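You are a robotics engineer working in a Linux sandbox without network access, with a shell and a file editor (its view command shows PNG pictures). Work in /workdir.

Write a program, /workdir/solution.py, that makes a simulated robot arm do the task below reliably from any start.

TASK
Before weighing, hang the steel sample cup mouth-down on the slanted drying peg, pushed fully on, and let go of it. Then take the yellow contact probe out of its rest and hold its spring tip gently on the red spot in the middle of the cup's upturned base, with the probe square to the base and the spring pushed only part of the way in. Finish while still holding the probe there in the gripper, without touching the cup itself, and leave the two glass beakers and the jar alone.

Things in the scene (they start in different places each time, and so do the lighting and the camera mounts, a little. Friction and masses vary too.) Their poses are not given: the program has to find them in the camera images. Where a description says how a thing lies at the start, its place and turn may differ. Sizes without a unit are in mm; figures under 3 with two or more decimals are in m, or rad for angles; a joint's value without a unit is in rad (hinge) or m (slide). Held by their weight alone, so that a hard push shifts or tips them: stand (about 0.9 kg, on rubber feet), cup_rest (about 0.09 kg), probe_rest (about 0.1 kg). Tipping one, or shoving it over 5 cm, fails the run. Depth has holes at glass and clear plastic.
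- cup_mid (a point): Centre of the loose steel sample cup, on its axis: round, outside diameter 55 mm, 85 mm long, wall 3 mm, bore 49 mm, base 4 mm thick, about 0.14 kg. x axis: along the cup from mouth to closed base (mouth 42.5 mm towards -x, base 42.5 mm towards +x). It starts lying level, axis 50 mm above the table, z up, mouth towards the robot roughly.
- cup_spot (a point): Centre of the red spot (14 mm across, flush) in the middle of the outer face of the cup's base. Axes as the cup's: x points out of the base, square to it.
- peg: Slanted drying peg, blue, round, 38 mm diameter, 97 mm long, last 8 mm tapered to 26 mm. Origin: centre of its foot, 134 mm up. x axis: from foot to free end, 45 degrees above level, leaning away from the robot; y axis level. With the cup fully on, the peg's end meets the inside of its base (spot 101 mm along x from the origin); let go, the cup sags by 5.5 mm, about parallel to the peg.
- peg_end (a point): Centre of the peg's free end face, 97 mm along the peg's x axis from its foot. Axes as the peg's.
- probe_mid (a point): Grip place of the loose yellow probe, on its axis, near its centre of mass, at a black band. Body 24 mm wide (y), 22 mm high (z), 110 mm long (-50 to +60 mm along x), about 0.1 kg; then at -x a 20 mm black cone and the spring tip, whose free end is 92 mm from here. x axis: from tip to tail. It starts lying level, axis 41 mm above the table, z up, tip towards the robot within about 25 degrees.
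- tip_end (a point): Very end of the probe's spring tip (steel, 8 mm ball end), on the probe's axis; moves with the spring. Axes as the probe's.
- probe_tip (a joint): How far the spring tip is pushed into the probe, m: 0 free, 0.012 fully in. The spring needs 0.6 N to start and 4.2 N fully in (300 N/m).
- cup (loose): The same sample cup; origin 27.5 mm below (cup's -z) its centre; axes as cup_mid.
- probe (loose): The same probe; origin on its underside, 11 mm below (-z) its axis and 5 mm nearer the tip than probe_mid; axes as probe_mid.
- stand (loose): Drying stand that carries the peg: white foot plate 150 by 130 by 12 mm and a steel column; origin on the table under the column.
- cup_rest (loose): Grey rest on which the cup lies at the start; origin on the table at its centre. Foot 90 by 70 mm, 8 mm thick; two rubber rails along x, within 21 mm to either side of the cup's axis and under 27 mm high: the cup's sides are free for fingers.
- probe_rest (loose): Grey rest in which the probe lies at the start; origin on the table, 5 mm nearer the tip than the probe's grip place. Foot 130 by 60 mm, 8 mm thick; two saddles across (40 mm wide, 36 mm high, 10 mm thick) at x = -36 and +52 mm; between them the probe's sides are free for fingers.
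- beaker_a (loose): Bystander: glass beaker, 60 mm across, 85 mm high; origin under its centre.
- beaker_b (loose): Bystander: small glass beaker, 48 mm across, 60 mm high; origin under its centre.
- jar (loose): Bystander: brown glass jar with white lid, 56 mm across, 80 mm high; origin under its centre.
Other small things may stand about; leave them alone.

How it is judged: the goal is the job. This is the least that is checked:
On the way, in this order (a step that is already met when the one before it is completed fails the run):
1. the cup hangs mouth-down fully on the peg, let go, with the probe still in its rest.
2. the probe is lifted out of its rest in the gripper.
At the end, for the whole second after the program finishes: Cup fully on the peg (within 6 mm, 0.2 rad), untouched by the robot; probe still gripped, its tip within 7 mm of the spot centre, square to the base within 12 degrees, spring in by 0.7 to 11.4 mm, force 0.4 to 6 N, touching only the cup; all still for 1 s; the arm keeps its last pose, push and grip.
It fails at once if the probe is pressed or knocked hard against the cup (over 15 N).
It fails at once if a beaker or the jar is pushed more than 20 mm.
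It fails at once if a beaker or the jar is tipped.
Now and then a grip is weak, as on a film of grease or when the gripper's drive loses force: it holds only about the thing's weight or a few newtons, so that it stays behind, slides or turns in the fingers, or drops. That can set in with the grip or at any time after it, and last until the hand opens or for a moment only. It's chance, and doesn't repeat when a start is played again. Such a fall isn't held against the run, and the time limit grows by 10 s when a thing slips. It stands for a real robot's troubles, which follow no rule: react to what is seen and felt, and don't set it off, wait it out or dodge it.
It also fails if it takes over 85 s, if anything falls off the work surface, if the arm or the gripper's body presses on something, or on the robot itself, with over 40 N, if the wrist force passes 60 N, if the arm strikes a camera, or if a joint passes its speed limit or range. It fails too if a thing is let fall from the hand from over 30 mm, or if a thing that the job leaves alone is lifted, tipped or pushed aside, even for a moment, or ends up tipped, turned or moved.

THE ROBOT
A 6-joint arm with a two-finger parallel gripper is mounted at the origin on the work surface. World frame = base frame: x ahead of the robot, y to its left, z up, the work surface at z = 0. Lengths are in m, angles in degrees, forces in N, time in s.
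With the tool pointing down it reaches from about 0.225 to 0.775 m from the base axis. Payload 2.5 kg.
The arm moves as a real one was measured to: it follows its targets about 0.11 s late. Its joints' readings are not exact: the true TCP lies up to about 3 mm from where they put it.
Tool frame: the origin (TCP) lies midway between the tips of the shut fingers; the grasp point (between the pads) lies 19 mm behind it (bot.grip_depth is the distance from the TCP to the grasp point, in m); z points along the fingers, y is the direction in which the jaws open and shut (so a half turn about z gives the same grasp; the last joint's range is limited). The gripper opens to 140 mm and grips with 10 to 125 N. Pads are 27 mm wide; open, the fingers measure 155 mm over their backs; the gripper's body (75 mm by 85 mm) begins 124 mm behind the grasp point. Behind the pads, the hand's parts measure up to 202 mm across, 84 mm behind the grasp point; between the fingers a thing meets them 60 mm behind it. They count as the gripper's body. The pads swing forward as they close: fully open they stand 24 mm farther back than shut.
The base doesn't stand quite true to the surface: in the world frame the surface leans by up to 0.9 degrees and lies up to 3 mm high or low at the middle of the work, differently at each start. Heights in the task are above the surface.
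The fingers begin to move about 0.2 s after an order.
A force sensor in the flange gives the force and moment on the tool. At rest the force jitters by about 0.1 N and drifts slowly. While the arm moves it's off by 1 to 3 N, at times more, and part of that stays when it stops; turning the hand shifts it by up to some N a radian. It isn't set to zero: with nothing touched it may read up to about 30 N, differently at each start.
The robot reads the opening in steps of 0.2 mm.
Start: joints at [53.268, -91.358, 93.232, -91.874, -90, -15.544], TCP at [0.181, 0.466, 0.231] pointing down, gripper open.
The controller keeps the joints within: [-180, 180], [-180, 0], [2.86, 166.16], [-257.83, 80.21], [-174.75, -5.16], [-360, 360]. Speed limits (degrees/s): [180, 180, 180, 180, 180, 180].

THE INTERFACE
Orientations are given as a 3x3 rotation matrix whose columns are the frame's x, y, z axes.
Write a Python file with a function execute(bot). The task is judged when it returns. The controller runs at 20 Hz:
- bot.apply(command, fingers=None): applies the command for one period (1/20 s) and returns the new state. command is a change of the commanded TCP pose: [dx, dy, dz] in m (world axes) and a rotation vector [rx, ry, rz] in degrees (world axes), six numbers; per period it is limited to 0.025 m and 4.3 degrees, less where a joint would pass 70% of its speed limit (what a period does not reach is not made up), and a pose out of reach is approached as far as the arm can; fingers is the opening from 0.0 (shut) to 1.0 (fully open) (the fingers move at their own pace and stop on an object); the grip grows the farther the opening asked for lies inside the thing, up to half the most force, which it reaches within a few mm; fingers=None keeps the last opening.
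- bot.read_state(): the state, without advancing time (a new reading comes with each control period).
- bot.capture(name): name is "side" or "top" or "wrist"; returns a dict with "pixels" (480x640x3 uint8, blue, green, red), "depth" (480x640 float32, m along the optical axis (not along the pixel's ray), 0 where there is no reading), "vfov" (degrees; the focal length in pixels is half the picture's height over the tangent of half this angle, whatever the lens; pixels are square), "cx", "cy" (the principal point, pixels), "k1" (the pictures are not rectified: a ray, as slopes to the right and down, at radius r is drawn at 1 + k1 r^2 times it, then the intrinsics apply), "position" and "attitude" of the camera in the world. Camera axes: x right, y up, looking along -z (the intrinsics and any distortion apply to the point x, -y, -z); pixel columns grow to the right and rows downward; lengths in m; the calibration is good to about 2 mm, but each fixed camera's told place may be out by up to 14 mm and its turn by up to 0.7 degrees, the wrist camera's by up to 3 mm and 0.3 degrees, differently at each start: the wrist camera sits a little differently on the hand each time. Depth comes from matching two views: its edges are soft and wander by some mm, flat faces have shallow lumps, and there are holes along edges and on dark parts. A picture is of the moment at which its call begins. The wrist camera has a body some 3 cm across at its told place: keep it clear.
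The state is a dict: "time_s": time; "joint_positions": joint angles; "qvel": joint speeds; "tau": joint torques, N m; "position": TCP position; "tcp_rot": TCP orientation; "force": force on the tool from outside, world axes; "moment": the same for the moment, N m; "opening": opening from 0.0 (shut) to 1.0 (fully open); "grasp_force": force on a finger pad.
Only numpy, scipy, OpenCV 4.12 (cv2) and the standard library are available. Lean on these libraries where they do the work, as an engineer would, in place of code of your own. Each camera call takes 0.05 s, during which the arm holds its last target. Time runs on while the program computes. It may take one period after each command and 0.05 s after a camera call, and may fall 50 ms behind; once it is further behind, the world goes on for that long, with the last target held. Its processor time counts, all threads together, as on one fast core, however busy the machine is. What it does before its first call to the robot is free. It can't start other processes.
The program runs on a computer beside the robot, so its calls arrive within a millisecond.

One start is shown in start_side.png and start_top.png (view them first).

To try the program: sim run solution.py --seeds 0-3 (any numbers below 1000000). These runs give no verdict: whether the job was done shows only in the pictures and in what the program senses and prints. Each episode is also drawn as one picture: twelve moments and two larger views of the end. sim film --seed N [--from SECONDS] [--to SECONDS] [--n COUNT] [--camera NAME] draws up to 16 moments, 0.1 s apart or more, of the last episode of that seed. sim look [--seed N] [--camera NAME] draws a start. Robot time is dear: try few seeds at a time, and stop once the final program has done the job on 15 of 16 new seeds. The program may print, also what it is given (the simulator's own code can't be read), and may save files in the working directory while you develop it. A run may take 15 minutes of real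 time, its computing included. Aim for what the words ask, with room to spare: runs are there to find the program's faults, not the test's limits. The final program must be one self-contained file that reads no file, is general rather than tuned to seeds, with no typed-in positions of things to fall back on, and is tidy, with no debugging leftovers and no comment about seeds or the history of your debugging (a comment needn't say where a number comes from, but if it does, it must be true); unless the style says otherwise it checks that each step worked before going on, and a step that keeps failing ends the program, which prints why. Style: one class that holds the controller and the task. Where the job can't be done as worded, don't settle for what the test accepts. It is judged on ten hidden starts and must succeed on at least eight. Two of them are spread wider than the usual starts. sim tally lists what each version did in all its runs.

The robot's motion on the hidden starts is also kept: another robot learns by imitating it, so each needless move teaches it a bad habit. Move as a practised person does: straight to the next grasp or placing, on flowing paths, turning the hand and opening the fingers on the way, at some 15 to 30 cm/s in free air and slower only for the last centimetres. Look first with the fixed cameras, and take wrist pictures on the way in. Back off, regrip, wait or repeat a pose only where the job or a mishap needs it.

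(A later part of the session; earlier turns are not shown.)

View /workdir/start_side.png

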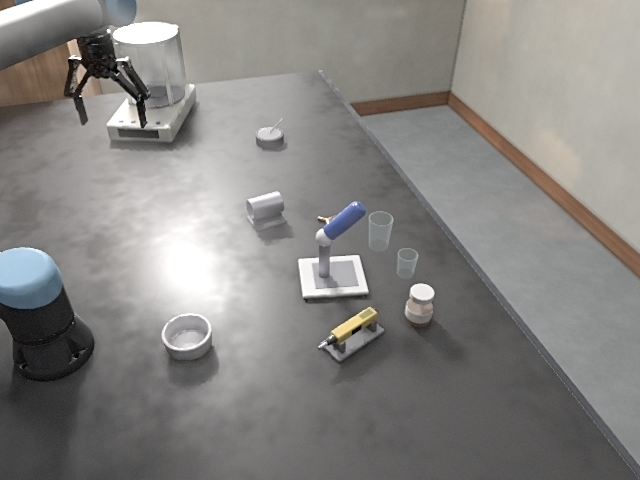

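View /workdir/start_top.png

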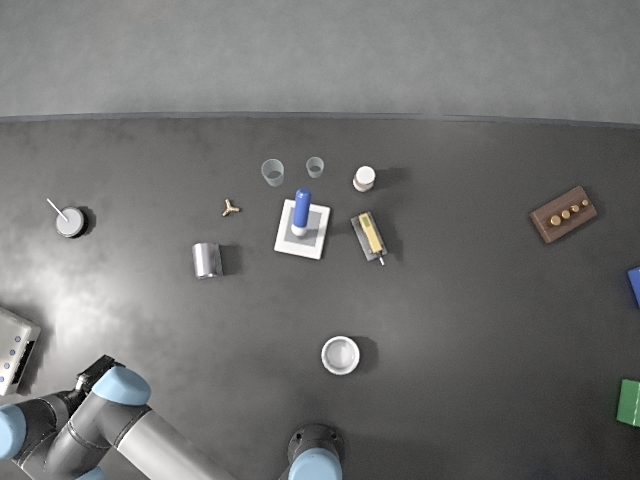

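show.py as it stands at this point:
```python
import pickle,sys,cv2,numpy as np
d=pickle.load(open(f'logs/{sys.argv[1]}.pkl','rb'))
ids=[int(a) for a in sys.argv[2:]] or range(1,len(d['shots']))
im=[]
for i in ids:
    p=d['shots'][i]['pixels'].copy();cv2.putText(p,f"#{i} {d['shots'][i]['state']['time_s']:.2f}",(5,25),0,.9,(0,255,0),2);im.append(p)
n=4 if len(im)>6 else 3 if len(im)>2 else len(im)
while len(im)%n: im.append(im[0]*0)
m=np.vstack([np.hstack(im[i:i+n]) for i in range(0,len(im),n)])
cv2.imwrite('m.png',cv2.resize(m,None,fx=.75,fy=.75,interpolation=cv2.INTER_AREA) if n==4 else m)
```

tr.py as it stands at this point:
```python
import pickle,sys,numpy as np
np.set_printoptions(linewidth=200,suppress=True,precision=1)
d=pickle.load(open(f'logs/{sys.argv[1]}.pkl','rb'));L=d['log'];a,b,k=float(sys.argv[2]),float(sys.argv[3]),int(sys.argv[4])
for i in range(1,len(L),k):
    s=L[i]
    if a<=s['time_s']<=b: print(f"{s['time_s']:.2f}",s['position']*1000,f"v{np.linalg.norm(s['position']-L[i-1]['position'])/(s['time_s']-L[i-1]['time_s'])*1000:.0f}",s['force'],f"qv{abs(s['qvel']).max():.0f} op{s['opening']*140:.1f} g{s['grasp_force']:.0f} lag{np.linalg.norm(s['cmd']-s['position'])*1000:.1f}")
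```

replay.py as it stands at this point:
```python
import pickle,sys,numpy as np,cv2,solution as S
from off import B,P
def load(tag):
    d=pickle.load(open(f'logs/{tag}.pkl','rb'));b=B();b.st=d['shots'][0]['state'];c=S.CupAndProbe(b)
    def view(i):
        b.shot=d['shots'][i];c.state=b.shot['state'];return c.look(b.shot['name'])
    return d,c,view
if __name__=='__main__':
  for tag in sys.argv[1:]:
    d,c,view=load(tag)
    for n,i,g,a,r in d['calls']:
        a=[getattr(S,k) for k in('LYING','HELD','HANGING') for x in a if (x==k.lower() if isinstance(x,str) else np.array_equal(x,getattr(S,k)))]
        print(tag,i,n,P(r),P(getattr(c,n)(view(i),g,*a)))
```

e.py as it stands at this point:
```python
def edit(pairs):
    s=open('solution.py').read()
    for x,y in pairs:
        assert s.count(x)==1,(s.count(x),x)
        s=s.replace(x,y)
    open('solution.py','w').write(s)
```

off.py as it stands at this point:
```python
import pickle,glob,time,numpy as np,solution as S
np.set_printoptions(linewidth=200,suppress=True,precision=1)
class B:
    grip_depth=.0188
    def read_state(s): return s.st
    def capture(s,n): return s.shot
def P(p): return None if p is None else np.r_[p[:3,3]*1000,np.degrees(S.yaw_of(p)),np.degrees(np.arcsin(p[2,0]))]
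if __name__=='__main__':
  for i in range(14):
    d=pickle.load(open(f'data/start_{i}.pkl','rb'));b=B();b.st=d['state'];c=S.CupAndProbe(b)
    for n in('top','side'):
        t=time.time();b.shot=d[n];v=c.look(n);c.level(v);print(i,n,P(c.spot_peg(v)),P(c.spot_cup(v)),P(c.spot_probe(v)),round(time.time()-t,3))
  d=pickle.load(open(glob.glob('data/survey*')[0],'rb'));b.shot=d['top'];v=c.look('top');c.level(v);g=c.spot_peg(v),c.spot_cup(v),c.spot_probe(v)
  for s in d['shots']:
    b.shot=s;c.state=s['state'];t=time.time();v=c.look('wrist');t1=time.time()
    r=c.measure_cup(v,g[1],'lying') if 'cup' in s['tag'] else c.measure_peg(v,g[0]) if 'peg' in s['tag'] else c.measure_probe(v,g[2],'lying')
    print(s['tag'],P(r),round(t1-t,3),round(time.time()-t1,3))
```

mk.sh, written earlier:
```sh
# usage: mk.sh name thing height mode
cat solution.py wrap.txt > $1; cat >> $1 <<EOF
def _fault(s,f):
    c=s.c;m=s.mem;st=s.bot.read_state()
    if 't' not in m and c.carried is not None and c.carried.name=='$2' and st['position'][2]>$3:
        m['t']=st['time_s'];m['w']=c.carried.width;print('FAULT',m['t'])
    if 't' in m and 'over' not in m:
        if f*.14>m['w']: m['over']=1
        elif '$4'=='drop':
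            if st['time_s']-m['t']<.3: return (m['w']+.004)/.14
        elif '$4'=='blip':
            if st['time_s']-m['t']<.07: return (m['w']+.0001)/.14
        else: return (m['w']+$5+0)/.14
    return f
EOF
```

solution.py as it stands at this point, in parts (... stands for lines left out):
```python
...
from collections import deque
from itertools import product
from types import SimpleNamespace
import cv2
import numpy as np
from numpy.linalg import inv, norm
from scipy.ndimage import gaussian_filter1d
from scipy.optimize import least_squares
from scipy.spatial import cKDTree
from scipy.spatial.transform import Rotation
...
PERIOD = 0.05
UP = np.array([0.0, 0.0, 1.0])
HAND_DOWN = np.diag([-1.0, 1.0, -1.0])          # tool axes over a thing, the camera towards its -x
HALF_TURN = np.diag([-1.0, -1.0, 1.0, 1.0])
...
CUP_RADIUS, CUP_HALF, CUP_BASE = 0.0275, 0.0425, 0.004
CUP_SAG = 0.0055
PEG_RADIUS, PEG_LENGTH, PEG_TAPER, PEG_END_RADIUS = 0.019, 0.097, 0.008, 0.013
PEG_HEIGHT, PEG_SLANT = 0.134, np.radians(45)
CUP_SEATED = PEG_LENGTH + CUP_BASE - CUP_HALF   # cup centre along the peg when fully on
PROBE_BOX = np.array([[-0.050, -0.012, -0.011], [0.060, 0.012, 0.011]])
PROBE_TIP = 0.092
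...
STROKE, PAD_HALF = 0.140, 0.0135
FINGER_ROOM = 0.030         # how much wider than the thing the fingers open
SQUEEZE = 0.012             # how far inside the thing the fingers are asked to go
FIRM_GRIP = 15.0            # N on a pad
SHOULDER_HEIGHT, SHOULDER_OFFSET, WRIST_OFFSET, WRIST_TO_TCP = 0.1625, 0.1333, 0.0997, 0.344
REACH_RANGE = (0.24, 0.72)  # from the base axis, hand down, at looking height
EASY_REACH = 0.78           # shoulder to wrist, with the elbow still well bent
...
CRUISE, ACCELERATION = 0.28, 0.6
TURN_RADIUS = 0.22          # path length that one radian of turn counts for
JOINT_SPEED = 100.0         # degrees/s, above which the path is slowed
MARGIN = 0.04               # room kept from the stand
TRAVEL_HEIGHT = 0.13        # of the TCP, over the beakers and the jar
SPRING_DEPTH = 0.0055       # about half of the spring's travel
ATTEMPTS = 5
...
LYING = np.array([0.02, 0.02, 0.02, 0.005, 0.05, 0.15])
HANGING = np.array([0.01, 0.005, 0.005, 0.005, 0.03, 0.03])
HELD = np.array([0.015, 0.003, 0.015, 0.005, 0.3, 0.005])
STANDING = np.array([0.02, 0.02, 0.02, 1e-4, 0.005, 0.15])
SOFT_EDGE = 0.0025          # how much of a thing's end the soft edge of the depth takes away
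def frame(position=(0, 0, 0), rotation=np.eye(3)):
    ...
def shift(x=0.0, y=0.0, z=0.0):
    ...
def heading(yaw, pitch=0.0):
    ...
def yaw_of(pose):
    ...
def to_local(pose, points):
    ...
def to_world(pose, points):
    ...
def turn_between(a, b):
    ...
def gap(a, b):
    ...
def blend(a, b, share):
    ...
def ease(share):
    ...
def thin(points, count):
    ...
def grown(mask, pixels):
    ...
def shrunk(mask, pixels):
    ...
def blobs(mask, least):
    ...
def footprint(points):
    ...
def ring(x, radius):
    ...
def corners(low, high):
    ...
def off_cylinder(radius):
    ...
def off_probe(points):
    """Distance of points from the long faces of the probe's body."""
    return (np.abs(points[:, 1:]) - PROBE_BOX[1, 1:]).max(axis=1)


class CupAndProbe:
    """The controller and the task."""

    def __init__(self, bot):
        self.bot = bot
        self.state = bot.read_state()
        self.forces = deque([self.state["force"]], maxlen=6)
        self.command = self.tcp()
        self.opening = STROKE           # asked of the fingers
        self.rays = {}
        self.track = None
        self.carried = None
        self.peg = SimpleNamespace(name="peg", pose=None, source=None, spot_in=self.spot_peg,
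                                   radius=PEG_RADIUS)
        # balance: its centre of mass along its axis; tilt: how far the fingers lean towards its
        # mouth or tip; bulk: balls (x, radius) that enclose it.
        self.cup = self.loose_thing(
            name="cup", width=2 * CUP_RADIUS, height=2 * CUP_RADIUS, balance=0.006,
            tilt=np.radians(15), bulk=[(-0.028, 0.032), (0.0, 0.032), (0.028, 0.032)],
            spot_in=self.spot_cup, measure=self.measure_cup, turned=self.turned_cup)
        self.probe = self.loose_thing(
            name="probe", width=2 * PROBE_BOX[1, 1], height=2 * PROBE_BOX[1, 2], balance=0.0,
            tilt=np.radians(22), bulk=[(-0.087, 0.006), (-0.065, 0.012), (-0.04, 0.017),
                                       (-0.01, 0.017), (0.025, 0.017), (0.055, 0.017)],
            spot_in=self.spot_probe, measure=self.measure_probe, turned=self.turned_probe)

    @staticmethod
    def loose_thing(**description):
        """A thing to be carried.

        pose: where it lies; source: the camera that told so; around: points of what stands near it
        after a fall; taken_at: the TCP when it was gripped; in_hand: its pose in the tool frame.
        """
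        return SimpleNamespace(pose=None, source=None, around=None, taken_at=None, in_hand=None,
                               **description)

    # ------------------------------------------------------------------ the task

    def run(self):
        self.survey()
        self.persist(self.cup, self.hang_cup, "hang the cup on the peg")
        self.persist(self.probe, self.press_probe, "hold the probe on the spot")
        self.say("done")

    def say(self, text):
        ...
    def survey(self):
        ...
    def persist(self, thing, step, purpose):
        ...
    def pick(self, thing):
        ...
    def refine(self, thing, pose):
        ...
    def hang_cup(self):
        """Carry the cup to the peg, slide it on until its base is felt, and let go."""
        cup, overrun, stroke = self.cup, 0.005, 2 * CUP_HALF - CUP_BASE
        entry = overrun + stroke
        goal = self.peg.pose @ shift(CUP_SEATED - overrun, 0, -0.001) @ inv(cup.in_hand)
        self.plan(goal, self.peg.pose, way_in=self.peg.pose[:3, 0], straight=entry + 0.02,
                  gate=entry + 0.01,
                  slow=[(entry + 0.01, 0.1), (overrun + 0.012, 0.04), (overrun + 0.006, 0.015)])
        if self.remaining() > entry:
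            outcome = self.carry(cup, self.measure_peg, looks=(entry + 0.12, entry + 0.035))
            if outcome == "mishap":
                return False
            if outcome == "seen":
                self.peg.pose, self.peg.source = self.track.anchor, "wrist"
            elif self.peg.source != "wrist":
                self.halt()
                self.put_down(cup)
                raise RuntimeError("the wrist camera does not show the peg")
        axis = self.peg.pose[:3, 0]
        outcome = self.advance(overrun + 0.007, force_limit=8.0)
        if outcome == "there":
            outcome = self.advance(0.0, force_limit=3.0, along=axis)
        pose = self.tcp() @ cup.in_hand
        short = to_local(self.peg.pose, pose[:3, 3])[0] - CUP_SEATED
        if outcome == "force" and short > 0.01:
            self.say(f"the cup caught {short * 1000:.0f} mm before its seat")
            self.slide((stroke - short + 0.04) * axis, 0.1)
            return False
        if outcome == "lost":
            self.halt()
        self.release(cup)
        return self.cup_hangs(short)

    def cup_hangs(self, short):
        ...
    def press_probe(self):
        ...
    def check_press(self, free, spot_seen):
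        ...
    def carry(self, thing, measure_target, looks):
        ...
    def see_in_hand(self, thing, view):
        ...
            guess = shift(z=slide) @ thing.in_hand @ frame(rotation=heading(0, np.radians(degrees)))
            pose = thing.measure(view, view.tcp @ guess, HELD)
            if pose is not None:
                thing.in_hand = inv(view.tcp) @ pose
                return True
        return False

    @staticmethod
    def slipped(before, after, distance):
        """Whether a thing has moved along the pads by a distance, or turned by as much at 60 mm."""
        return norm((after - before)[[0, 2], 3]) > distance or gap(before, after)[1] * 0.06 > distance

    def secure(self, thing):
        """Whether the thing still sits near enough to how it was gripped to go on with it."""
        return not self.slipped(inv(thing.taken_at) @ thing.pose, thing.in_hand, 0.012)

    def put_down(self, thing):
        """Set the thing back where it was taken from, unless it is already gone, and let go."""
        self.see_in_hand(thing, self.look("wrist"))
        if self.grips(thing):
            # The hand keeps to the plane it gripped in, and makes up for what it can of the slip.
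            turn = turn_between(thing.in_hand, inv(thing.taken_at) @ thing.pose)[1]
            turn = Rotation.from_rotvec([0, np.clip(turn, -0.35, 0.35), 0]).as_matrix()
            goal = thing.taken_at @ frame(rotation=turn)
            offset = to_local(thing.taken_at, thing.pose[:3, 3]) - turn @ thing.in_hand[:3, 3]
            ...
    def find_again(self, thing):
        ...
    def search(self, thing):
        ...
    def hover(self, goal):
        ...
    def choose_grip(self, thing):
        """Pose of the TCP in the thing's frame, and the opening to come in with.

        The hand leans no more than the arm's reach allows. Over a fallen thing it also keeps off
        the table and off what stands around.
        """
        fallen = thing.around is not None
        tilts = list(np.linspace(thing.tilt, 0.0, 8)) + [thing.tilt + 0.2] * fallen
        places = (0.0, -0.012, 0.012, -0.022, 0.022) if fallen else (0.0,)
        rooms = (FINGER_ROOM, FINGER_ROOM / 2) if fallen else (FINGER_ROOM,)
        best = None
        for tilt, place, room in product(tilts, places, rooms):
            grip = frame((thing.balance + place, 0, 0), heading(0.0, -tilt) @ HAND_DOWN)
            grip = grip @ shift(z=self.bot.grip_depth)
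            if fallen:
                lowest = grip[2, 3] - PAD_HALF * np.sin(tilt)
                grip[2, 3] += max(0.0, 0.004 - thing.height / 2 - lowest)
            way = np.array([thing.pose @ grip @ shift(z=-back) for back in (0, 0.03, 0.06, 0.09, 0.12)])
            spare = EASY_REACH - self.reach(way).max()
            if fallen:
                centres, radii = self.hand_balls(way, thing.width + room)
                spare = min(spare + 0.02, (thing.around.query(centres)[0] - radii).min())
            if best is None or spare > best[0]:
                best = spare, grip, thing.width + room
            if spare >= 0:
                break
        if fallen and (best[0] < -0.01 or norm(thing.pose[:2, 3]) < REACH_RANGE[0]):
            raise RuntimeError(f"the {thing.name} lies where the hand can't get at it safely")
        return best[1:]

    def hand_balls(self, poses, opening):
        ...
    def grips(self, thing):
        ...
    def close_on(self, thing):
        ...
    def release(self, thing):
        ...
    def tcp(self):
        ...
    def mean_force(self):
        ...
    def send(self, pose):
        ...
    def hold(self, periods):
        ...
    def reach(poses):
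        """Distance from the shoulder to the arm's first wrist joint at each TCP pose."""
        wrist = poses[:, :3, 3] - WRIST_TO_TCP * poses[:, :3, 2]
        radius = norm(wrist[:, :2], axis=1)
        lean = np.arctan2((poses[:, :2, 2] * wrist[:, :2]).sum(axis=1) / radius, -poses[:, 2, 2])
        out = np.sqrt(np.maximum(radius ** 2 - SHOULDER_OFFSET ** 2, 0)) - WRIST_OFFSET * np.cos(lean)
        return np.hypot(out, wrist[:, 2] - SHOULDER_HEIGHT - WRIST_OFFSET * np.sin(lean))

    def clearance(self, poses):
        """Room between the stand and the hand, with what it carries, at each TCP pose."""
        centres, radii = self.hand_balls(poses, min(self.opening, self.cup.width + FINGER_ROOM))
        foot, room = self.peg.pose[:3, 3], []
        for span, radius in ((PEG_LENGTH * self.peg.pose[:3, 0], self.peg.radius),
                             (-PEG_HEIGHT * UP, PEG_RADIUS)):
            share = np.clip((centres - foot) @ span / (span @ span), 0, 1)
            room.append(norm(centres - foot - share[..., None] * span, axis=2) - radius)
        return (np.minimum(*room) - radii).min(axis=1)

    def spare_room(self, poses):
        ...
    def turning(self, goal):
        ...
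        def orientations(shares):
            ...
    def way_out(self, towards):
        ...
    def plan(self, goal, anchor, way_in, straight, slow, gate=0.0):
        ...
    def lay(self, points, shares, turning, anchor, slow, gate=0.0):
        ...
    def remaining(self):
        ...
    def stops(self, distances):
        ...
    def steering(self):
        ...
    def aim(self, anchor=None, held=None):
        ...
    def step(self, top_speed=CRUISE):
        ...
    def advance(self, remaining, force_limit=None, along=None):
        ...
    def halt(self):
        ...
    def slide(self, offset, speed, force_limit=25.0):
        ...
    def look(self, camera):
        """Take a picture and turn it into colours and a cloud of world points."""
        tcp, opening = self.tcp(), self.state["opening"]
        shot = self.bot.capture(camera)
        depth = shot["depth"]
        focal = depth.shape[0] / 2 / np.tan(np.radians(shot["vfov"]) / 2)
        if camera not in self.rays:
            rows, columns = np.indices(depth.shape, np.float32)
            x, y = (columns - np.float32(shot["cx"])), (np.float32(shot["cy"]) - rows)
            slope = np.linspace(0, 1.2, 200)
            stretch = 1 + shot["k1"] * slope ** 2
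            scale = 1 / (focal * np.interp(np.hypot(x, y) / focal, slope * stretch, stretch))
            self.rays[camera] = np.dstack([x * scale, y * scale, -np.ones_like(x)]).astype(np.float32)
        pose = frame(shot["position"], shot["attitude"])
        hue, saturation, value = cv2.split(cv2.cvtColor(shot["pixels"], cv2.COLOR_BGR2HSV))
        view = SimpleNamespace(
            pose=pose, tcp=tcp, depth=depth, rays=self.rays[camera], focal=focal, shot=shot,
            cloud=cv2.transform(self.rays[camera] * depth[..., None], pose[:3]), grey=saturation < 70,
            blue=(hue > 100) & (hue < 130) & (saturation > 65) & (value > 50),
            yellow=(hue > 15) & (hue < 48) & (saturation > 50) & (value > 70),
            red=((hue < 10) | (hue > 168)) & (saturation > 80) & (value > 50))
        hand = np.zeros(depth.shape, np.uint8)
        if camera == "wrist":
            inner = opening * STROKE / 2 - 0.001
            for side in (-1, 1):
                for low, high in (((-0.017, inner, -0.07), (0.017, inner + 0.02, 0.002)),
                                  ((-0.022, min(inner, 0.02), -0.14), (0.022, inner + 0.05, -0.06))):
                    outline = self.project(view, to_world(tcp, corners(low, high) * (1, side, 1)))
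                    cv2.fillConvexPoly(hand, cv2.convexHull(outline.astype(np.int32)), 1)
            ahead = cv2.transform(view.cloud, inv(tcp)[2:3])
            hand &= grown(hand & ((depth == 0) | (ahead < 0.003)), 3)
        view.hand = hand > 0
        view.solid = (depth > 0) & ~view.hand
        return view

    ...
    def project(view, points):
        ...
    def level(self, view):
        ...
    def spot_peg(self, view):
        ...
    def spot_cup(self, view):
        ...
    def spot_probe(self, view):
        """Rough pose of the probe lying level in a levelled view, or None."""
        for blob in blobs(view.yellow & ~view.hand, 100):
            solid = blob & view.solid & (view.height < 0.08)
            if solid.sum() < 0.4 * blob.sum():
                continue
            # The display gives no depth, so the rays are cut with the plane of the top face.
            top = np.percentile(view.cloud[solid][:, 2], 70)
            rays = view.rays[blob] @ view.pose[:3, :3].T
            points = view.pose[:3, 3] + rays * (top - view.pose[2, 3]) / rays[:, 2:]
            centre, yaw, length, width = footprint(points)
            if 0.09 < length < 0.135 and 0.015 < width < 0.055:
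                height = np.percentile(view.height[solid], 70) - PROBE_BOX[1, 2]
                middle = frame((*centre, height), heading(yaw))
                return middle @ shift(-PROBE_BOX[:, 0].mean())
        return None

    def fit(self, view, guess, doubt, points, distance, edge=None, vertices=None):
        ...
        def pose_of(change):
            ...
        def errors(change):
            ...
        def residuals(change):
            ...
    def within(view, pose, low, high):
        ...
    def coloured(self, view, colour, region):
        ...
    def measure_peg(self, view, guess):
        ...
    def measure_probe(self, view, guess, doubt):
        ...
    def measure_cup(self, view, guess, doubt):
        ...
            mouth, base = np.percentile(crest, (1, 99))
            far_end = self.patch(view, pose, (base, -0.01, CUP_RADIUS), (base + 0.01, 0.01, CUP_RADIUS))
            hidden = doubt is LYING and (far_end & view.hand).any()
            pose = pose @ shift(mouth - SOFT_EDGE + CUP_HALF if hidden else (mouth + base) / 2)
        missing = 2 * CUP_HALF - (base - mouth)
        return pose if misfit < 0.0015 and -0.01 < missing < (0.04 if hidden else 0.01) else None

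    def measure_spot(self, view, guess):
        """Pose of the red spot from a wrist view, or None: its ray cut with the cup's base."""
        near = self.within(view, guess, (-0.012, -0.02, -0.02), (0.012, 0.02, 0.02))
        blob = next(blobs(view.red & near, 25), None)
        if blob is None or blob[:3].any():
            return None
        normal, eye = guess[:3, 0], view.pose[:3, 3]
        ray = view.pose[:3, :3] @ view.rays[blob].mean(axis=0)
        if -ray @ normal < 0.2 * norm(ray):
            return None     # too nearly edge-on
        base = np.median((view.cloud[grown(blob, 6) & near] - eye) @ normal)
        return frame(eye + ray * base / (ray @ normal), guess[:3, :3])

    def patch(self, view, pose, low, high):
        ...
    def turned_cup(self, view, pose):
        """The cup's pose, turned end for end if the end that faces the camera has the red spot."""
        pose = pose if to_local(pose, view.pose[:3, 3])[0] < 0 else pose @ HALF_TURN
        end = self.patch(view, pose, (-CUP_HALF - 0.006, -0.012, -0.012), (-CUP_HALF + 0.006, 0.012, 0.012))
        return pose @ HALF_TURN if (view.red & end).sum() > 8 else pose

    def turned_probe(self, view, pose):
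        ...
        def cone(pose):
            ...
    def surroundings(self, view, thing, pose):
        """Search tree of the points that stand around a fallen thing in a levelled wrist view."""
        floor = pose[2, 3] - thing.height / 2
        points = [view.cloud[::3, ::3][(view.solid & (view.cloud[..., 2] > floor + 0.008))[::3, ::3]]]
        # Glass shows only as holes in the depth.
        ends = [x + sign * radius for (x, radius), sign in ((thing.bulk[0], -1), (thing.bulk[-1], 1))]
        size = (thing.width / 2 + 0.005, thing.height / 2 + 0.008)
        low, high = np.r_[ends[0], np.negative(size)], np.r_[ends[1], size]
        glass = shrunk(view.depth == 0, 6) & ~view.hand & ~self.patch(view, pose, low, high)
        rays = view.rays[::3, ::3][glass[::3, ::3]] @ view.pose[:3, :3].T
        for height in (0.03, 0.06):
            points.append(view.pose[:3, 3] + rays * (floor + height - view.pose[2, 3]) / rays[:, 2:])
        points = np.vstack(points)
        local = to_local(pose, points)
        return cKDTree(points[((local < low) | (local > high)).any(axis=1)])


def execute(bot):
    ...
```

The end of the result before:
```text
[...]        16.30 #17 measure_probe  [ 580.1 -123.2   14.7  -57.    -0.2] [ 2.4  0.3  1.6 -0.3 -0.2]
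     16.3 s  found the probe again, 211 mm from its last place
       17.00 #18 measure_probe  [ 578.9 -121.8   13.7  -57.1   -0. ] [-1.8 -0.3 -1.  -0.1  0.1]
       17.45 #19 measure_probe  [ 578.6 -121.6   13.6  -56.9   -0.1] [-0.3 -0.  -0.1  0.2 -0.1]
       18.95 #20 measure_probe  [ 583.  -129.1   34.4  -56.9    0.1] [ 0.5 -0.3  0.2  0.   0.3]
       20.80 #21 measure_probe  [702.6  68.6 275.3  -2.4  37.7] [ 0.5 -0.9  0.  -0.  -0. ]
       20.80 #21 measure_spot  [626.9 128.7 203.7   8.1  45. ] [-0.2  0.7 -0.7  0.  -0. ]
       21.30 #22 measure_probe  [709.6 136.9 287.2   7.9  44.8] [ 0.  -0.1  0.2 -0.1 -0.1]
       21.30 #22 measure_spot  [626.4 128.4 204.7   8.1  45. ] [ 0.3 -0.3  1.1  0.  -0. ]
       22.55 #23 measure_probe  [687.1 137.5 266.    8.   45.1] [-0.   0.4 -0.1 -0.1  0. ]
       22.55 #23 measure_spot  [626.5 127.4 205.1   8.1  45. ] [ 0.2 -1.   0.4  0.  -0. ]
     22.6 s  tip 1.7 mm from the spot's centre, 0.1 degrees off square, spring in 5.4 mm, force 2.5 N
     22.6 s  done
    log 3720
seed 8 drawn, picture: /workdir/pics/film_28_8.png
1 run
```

```bash
cd /workdir; python3 show.py 3183 7 15 17; cp m.png m2.png; python3 show.py 3720 17 19 20;python3 -c "
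import cv2,numpy as np;cv2.imwrite('m.png',np.vstack([cv2.imread('m2.png'),cv2.imread('m.png')]))"; python3 tr.py 3183 5.9 7.3 1
```

View /workdir/m.png

```text
5.90 [ 543.2 -202.   149.2] v250 [-3.3 -8.2  0.3] qv23 op52.8 g62 lag13.9
5.95 [ 549.7 -193.5  155.5] v250 [-4.1 -8.4 -1.1] qv24 op52.8 g62 lag13.9
6.00 [ 556.3 -184.9  161.7] v250 [-3.  -7.9 -0.9] qv25 op52.8 g62 lag13.8
6.05 [ 562.9 -176.2  167.7] v249 [-3.6 -7.5 -1.6] qv27 op52.8 g62 lag13.8
6.10 [ 569.5 -167.4  173.6] v249 [-3.6 -9.  -0.1] qv28 op52.8 g62 lag13.9
6.15 [ 576.2 -158.6  179.3] v249 [-3.2 -7.4 -1. ] qv29 op52.8 g62 lag13.9
6.20 [ 582.9 -149.7  185. ] v250 [-3.4 -7.3  1.2] qv31 op58.6 g0 lag13.8
6.25 [ 589.6 -140.7  190.5] v250 [-3.8 -6.9  1.3] qv32 op58.9 g0 lag13.8
6.30 [ 596.2 -131.6  195.9] v249 [-4.5 -8.1  0.8] qv33 op58.9 g0 lag13.8
6.35 [ 602.9 -122.5  201.1] v250 [-3.3 -8.6  1. ] qv34 op58.9 g0 lag13.8
6.40 [ 609.5 -113.2  206.2] v249 [-3.1 -7.9  0.2] qv35 op58.9 g0 lag13.8
6.50 [620.1 -97.5 214.3] v206 [-3.8 -7.2  0.8] qv20 op58.9 g0 lag5.8
6.55 [623.8 -92.1 217. ] v142 [-3.6 -7.7 -0. ] qv23 op49.1 g0 lag8.5
6.60 [627.7 -86.4 219.7] v147 [-3.4 -8.   0.8] qv21 op43.2 g0 lag8.3
6.65 [630.9 -81.5 221.9] v127 [-2.5 -6.3  0.7] qv16 op43.0 g0 lag6.5
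6.70 [633.1 -78.  223.6] v88 [-3.9 -6.7 -0.2] qv10 op43.0 g0 lag3.9
6.75 [634.2 -76.2 224.4] v46 [-4.2 -7.8 -0.6] qv5 op43.0 g0 lag1.6
6.80 [634.7 -75.4 224.7] v20 [-4.1 -7.9 -0.5] qv2 op43.0 g0 lag0.6
6.85 [635.  -75.1 224.8] v8 [-3.7 -8.  -0.6] qv1 op43.0 g0 lag0.2
6.95 [635.1 -75.  224.9] v2 [-3.9 -8.  -0.4] qv0 op43.0 g0 lag0.0
7.00 [635.1 -75.  224.9] v1 [-3.9 -8.2 -0.4] qv0 op43.0 g0 lag0.0
7.05 [635.1 -75.  224.9] v0 [-3.6 -8.1 -0.4] qv0 op43.0 g0 lag0.0
7.10 [635.1 -75.  224.9] v0 [-3.6 -7.9 -0.4] qv0 op43.0 g0 lag0.0
7.15 [635.1 -75.  224.9] v0 [-4.1 -8.3 -0.2] qv0 op53.0 g0 lag0.0
7.20 [635.1 -75.  224.9] v0 [-3.7 -8.  -0.3] qv0 op65.4 g0 lag0.0
7.25 [635.1 -75.  224.9] v0 [-3.7 -8.2 -0.3] qv0 op77.9 g0 lag0.0
```

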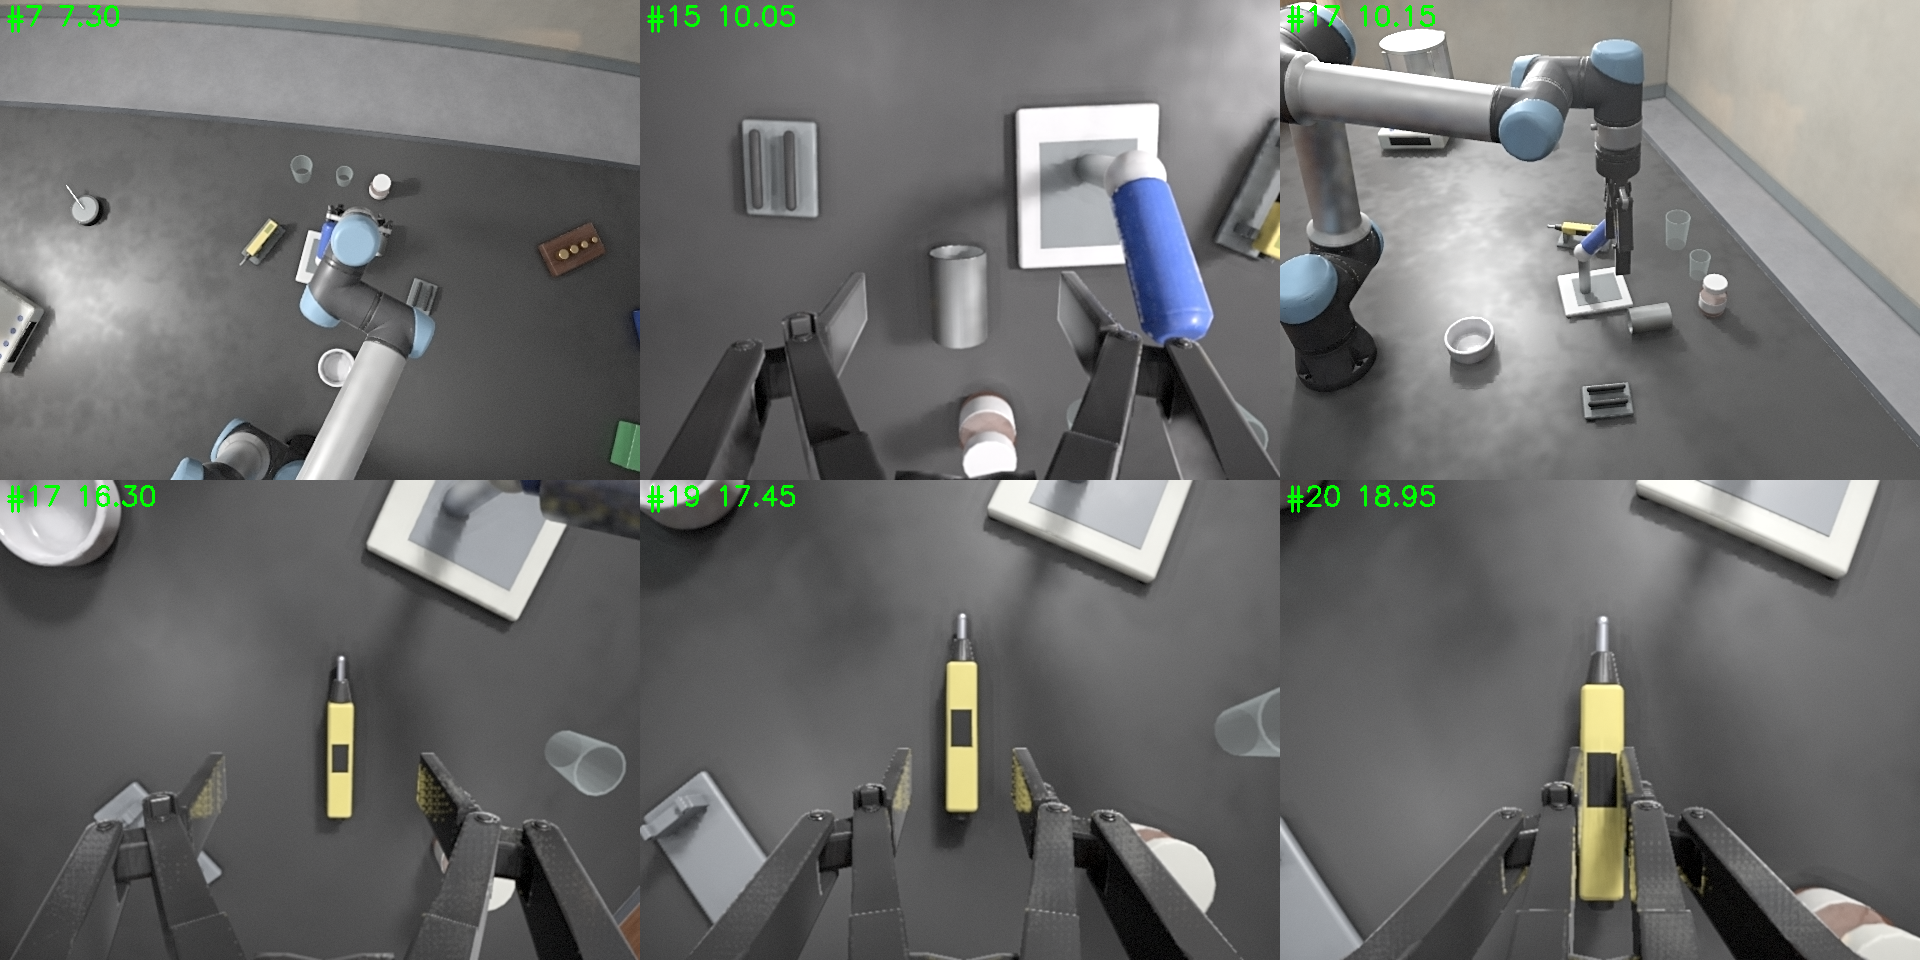

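```bash
cd /workdir; cat > dbg.py <<'E'
from replay import *
d,c,view=load(3183);v=c.level(view(15));pose=d['calls'][-1][4];T=c.surroundings(v,c.cup,pose)
grip=S.frame((.006,0,0),S.heading(0,-.26)@S.HAND_DOWN)@S.shift(z=.0188)
way=np.array([pose@grip@S.shift(z=-b) for b in(0,.03,.06,.09,.12)]);ce,r=c.hand_balls(way,.085);D,I=T.query(ce);print((D-r)*1000)
k=np.unravel_index((D-r).argmin(),D.shape);p=T.data[I[k]];print(k,p*1000,c.project(v,p[None]),c.reach(way)*1000)
E
python3 dbg.py
```

```text
[[-25.    7.8  51.5  54.   64.6  77.7  59.4  17.9  33.8  55.2  70.4  66.2]
 [-28.8  -9.9  56.2  67.5  84.5  55.4  37.5  39.6  59.7  83.   64.7  61.2]
 [ -7.3   9.4  71.9  81.8  59.3  34.6  25.   66.1  81.4  71.   60.7  54.3]
 [ 20.3  28.7  75.4  55.   35.7  24.4  28.7  77.9  69.7  59.5  53.9  56.7]
 [ 38.2  53.1  49.2  32.4  22.8  30.9  46.3  68.3  57.4  51.5  58.2  69.2]]
(np.int64(1), np.int64(0)) [ 687.8 -160.6  185.7] [[297. 471.]] [651.1 667.8 685.4 703.9 723.1]
```

```bash
cd /workdir; python3 - <<'EOF'
from e import edit
edit([('''        points = [view.cloud[::3, ::3][(view.solid & (view.cloud[..., 2] > floor + 0.008))[::3, ::3]]]
''','''        height = view.cloud[..., 2] - floor
        # At a soft edge the depth puts points in mid-air.
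        even = cv2.morphologyEx(view.depth, cv2.MORPH_GRADIENT, np.ones((3, 3), np.uint8)) < 0.012
        standing = view.solid & even & (height > 0.008) & (height < 0.11)
        points = [view.cloud[::3, ::3][standing[::3, ::3]]]
'''),
('''                spare = min(spare + 0.02, (thing.around.query(centres)[0] - radii).min())
''','''                spare = min(spare + 0.02, (thing.around.query(centres)[0] - radii).min(),
                            self.clearance(way, thing.width + room).min())
'''),
('''    def clearance(self, poses):''','''    def clearance(self, poses, opening=None):'''),
('''        centres, radii = self.hand_balls(poses, min(self.opening, self.cup.width + FINGER_ROOM))
''','''        centres, radii = self.hand_balls(poses, opening or min(self.opening, self.cup.width + FINGER_ROOM))
'''),
('''        for blob in blobs(view.yellow & ~view.hand, 100):
''','''        yellow = view.yellow & ~view.hand
        band = int(0.013 * view.focal / view.pose[2, 3]) + 1    # bridges the black band on its sides
        for blob in blobs(grown(yellow, band), 200):
            blob &= yellow
'''),
('''            if solid.sum() < 0.4 * blob.sum():''','''            if solid.sum() < max(60, 0.4 * blob.sum()):'''),
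])
EOF
python3 dbg.py;  OMP_NUM_THREADS=1 python3 off.py 2>&1| grep top | cut -c1-130; bash mk.sh f1.py cup 0.15 drop 0; sim run f1.py --seeds 7,9,10 | grep -v "measure_\|drawn"
```

```text
[[ 67.1 182.2 100.1 105.4 106.2 102.1 103.3  17.9  33.8  55.2  70.4  84. ]
 [ 85.5 206.9 107.8 105.5 105.5 104.  110.2  39.6  59.7  83.   84.8  91.6]
 [107.5 232.8 105.  106.  107.7 112.  123.   66.1  87.7  92.4  93.6 105.9]
 [131.6 257.8 106.  108.6 116.1 125.6 140.3  90.5  93.4 101.5 108.7 124.8]
 [157.  281.2 110.2 118.1 130.4 143.6 160.9  95.1 103.7 117.  128.3 146.9]]
(np.int64(0), np.int64(7)) [617.8 -68.6  12. ] [[384. 267.]] [651.1 667.8 685.4 703.9 723.1]
0 top [437.1  78.2 134.   14.   45. ] [ 579.5 -229.6   48.8   21.8    0. ] [498.2 261.7  39.4  13.8   0. ] 0.027
1 top [589.8 -69.5 134.  -18.1  45. ] [ 531.6 -257.7   48.8    7.3    0. ] [526.1 246.2  41.1  -7.4   0. ] 0.024
2 top [537.   69.  134.  -14.9  45. ] [ 594.3 -198.6   48.   -18.3   -0. ] [550.2 280.8  41.5   1.4   0. ] 0.022
3 top [607.6  -0.8 134.    2.5  45. ] [ 477.4 -249.8   49.1  -28.3   -0. ] [543.4 280.   39.  -10.6   0. ] 0.02
4 top [629.5  74.5 134.   -7.6  45. ] [448.9 339.1  48.7 -16.7  -0. ] [ 581.6 -200.    37.1  -18.9    0. ] 0.02
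5 top [542.7 -73.5 134.  -12.2  45. ] [ 543.9 -301.9   48.9  -12.7   -0. ] [595.6 163.3  38.7 -12.5   0. ] 0.02
6 top [502.3  73.3 134.   -2.7  45. ] [559.1 258.8  48.1  16.    0. ] [ 495.8 -182.4   38.9    3.8    0. ] 0.02
7 top [536.5   1.7 134.   -7.1  45. ] [ 484.  -280.5   49.3  -17.5   -0. ] [583.9 179.5  38.6 -30.2   0. ] 0.02
8 top [544.2 108.4 134.    7.4  45. ] [548.8 278.8  48.8  14.8   0. ] [ 472.6 -310.5   40.7  -19.9    0. ] 0.022
9 top [565.1  11.6 134.    7.5  45. ] [484.9 173.7  47.7  -4.9  -0. ] [ 602.1 -335.4   39.5  -35.4    0. ] 0.02
10 top [498.9 -41.9 134.  -12.4  45. ] [ 457.  -292.6   49.4  -12.4   -0. ] [466.7 194.5  39.5  -1.6   0. ] 0.023
11 top [484.8 -81.3 134.  -14.2  45. ] [569.6 189.3  48.2 -18.5  -0. ] [ 470.2 -248.5   39.7    8.6    0. ] 0.02
12 top [494.9 -15.3 134.  -10.8  45. ] [ 470.6 -182.    50.4  -22.4   -0. ] [611.2 291.1  39.6   7.2   0. ] 0.022
13 top [588.  -38.3 134.   -7.4  45. ] [ 586.8 -303.1   48.4  -22.6   -0. ] [538.9 275.9  40.   23.1   0. ] 0.019
seed 7: ran (24.6 s)
  peaks (forces smoothed over 0.04 s; joint_speed as a share of its limit): {'wrist_N': 9.3, 'joint_speed': 0.47}
  printed:
    FAULT 5.95
      6.4 s  the grip on the cup has failed
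     10.1 s  found the cup again, 207 mm from its last place
     16.1 s  the cup hangs 0.2 mm from its seat
     23.1 s  tip 1.6 mm from the spot's centre, 0.2 degrees off square, spring in 5.6 mm, force 2.1 N
     23.1 s  done
    log 3183
seed 9: ran (19.45 s)
  peaks (forces smoothed over 0.04 s; joint_speed as a share of its limit): {'wrist_N': 22.45, 'joint_speed': 0.5}
  printed:
    FAULT 4.85
      5.2 s  the grip on the cup has failed
      8.7 s  found the cup again, 305 mm from its last place
     13.4 s  the cup caught 76 mm before its seat
     14.8 s  the cup caught 78 mm before its seat
     16.1 s  the cup caught 77 mm before its seat
     17.4 s  the cup caught 77 mm before its seat
    Traceback (most recent call last):
      File "/workdir/f1.py", line 1093, in execute
        try: c.run()
             ~~~~~^^
      File "/workdir/f1.py", line 199, in run
        self.persist(self.cup, self.hang_cup, "hang the cup on the peg")
        ~~~~~~~~~~~~^^^^^^^^^^^^^^^^^^^^^^^^^^^^^^^^^^^^^^^^^^^^^^^^^^^^
      File "/workdir/f1.py", line 225, in persist
        raise RuntimeError(f"could not {purpose} in {ATTEMPTS} attempts")
    RuntimeError: could not hang the cup on the peg in 5 attempts
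    
    log 3634
seed 10: stopped at 18.10 s: the program stopped with an error, or used up its computing time (18.1 s)
  peaks (forces smoothed over 0.04 s; joint_speed as a share of its limit): {'wrist_N': 8.02, 'joint_speed': 0.46}
  printed:
    Traceback (most recent call last):
      File "/workdir/f1.py", line 1097, in execute
        pickle.dump(dict(log=spy.log,shots=spy.shots,calls=calls),open(f'/workdir/logs/{tag}.pkl','wb'))
        ~~~~~~~~~~~^^^^^^^^^^^^^^^^^^^^^^^^^^^^^^^^^^^^^^^^^^^^^^^^^^^^^^^^^^^^^^^^^^^^^^^^^^^^^^^^^^^^^
    OSError: [Errno 27] File too large
    FAULT 5.95
      6.3 s  the grip on the cup has failed
    Traceback (most recent call last):
      File "/workdir/f1.py", line 1093, in execute
        try: c.run()
             ~~~~~^^
      File "/workdir/f1.py", line 199, in run
        self.persist(self.cup, self.hang_cup, "hang the cup on the peg")
        ~~~~~~~~~~~~^^^^^^^^^^^^^^^^^^^^^^^^^^^^^^^^^^^^^^^^^^^^^^^^^^^^
      File "/workdir/f1.py", line 222, in persist
        self.find_again(thing)
        ~~~~~~~~~~~~~~~^^^^^^^
      File "/workdir/f1.py", line 457, in find_again
        raise RuntimeError(f"the {thing.name} is not to be seen lying on the table")
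    RuntimeError: the cup is not to be seen lying on the table
    
    log 3857
3 run
```

```bash
cd /workdir; python3 - <<'E'
from replay import *
d,c,view=load(3634);print([(i,s['name'],round(s['state']['time_s'],1)) for i,s in enumerate(d['shots'])])
for x in d['calls']: print(x[:2],P(x[4]))
E
sim film --seed 10 --from 6 --to 17 --n 6 --camera side
```

View /workdir/pics/film_31_10.png

```text
[(0, 'top', 0.0), (1, 'wrist', 2.4), (2, 'wrist', 2.7), (3, 'wrist', 4.2), (4, 'wrist', 5.2), (5, 'wrist', 5.7), (6, 'wrist', 6.1), (7, 'top', 6.2), (8, 'top', 6.5), (9, 'top', 6.8), (10, 'wrist', 8.7), (11, 'wrist', 9.7), (12, 'wrist', 11.2), (13, 'wrist', 12.5), (14, 'wrist', 12.9), (15, 'wrist', 14.3), (16, 'wrist', 15.6), (17, 'wrist', 16.9), (18, 'wrist', 18.1), (19, 'side', 18.1)]
('measure_cup', 1) [473.7 170.1  50.3  -3.8  -0.9]
('measure_cup', 2) [473.5 170.   50.4  -4.5  -0.9]
('measure_cup', 3) [474.3 170.7  71.9  -4.5  -0.8]
('measure_cup', 4) None
('measure_cup', 4) None
('measure_cup', 4) None
('measure_cup', 4) None
('measure_cup', 4) None
('measure_cup', 4) None
('measure_cup', 6) None
('measure_cup', 10) [761.1 268.2  25.5  31.3  -0.7]
('measure_cup', 11) [762.1 268.3  25.8  31.1  -1.3]
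('measure_cup', 12) [763.3 270.4  43.7  31.1  -1. ]
('measure_cup', 13) [722.2 118.6 241.3  14.5  30.6]
('measure_peg', 13) None
('measure_cup', 14) [683.4  39.  253.7   7.7  43.9]
('measure_peg', 14) [554.    6.7 135.8   7.4  45. ]
('measure_cup', 15) [680.1  23.1 262.3   7.5  45. ]
('measure_peg', 15) [545.5   6.2 135.7   7.3  45. ]
('measure_cup', 16) [671.5  22.4 261.3   7.3  45.2]
('measure_peg', 16) [541.6   5.6 136.    7.3  45. ]
('measure_cup', 17) [667.8  21.7 261.6   7.3  44.9]
('measure_peg', 17) [537.2   4.9 136.    7.3  45. ]
picture: /workdir/pics/part_0_10.png
```

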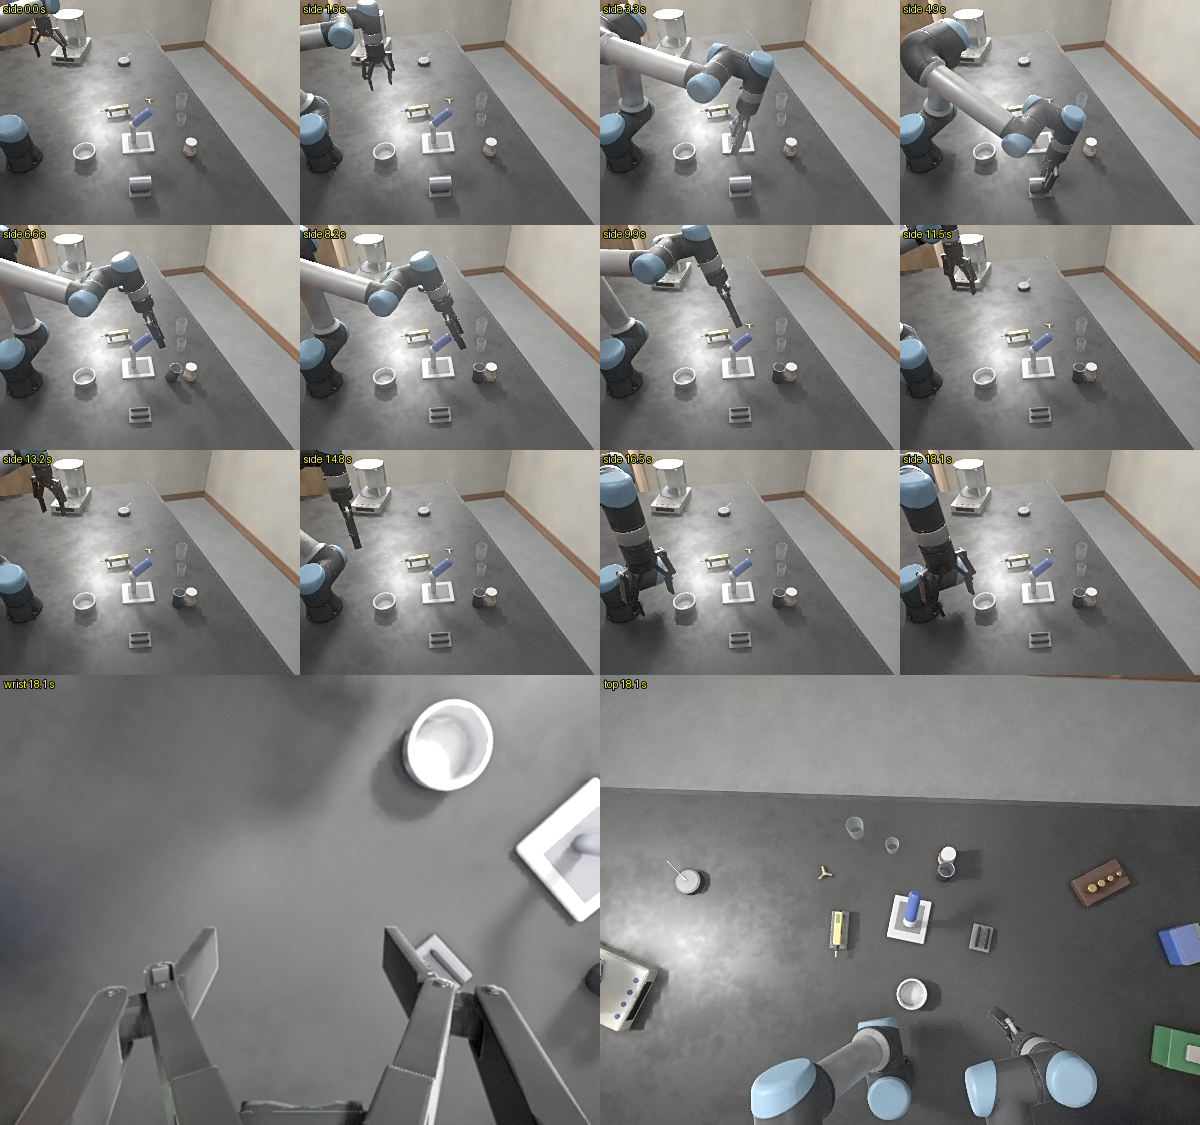

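```bash
cd /workdir; python3 show.py 3634 9 10 11; python3 - <<'E'
from replay import *
d,c,view=load(3634);v=view(10);p=[x for x in d['calls'] if x[1]==10][0][4];print(S.to_local(p,v.pose[:3,3])*1000,v.red.sum())
E
```

View /workdir/m.png

```text
[-175.     1.9  394.5] 0
```

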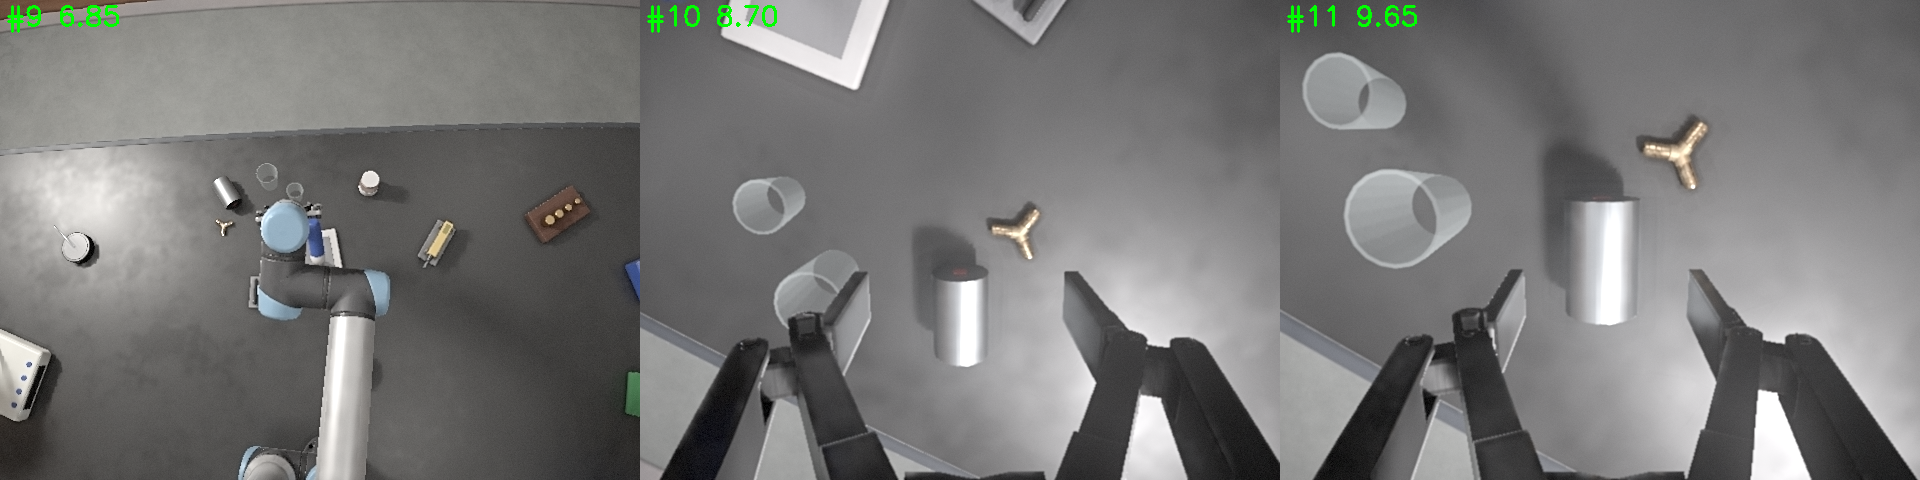

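```bash
cd /workdir; python3 - <<'EOF'
from e import edit
edit([(''' & (value > 70),
            red=((hue < 10) | (hue > 168)) & (saturation > 80) & (value > 50))''',''' & (value > 70))'''),
('''        blob = next(blobs(view.red & near, 25), None)
''','''        blob = self.red_in(view, near)
'''),
('''    def measure_spot(self''','''    @staticmethod
    def red_in(view, region):
        """The largest blob that is clearly redder than the rest of a region, or None."""
        if region.sum() < 100:
            return None
        blue, green, red = cv2.split(view.shot["pixels"])
        redness = cv2.subtract(red, cv2.max(blue, green)) / (red + np.float32(30))
        plain, peak = np.percentile(redness[region], (30, 99))
        if peak - plain < 0.09:
            return None
        return next(blobs(region & (redness > (plain + peak) / 2), 12), None)

    def measure_spot(self'''),
('''        end = self.patch(view, pose, (-CUP_HALF - 0.006, -0.012, -0.012), (-CUP_HALF + 0.006, 0.012, 0.012))
        return pose @ HALF_TURN if (view.red & end).sum() > 8 else pose
''','''        end = self.patch(view, pose, (-CUP_HALF - 0.006, -0.015, -0.015), (-CUP_HALF + 0.006, 0.015, 0.015))
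        return pose if self.red_in(view, end) is None else pose @ HALF_TURN
'''),
('slow=[(entry + 0.01, 0.1),','slow=[(entry + 0.01, 0.085),'),
])
EOF
python3 - <<'E'
from replay import *
for t,i in((3634,10),(3183,15)):
    d,c,view=load(t);v=view(i);p=[x for x in d['calls'] if x[1]==i][0][4];print(P(p),P(c.turned_cup(v,p)))
    end=c.patch(v,p,(-.0485,-.015,-.015),(-.0365,.015,.015));q=v.shot['pixels'][end].astype(float);print(np.percentile((q[:,2]-q[:,:2].max(1)).clip(0)/(q[:,2]+30),(30,99))*100)
E
python3 replay.py 3459 3454 3449 3423 3463 3829 | grep spot
sed -i "s/s.shots.append(dict(c,state=st,name=n))/s.shots.append(dict(c,state=st,name=n)) if len(s.shots)<28 else s.shots.__setitem__(-1,dict(c,state=st,name=n))/" wrap.txt
```

```text
[761.1 268.2  25.5  31.3  -0.7] [ 761.1  268.2   25.5 -148.7    0.7]
[ 0.  15.6]
[ 627.4 -136.8   30.    -7.8    0.9] [ 627.4 -136.8   30.    -7.8    0.9]
[0. 0.]
3459 10 measure_spot [528.9  77.2 204.6  12.9  45. ] [528.8  77.2 204.6  12.9  45. ]
3459 11 measure_spot [528.   77.1 205.1  12.9  45. ] [528.1  77.1 204.9  12.9  45. ]
3459 12 measure_spot [527.   77.1 206.8  12.9  45. ] [527.   77.1 206.7  12.9  45. ]
3454 10 measure_spot [629.2 -96.7 205.2 -10.6  45. ] [629.2 -96.7 205.2 -10.6  45. ]
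3454 11 measure_spot [628.7 -97.  205.2 -10.6  45. ] [628.7 -96.9 205.2 -10.6  45. ]
3454 12 measure_spot [628.  -96.5 206.5 -10.6  45. ] [627.9 -96.2 206.6 -10.6  45. ]
3449 10 measure_spot [607.   48.7 204.3 -12.4  45. ] [607.   48.8 204.3 -12.4  45. ]
3449 11 measure_spot [605.4  49.4 206.  -12.4  45. ] [605.4  49.5 206.  -12.4  45. ]
3449 12 measure_spot [604.6  49.2 207.3 -12.4  45. ] [604.7  49.5 207.2 -12.4  45. ]
3423 10 measure_spot [686.8   9.  206.    2.8  45. ] [686.8   9.  206.    2.8  45. ]
3423 11 measure_spot [686.1   8.8 205.5   2.8  45. ] [686.1   8.8 205.5   2.8  45. ]
3423 12 measure_spot [685.2   9.1 206.6   2.8  45. ] [685.2   9.2 206.7   2.8  45. ]
3463 10 measure_spot [709.1  67.4 203.8  -7.4  45. ] [709.   67.5 203.8  -7.4  45. ]
3463 11 measure_spot [709.3  67.5 203.9  -7.4  45. ] [709.4  67.5 203.8  -7.4  45. ]
3463 12 measure_spot [708.5  67.9 205.4  -7.4  45. ] [708.6  68.1 205.3  -7.4  45. ]
3829 10 measure_spot [585.3  70.7 208.5  -3.7  45. ] [585.3  70.8 208.5  -3.7  45. ]
3829 11 measure_spot [585.1  70.5 209.4  -3.7  45. ] [585.1  70.5 209.4  -3.7  45. ]
3829 12 measure_spot [584.3  69.2 210.5  -3.7  45. ] [584.5  69.6 210.5  -3.7  45. ]
```

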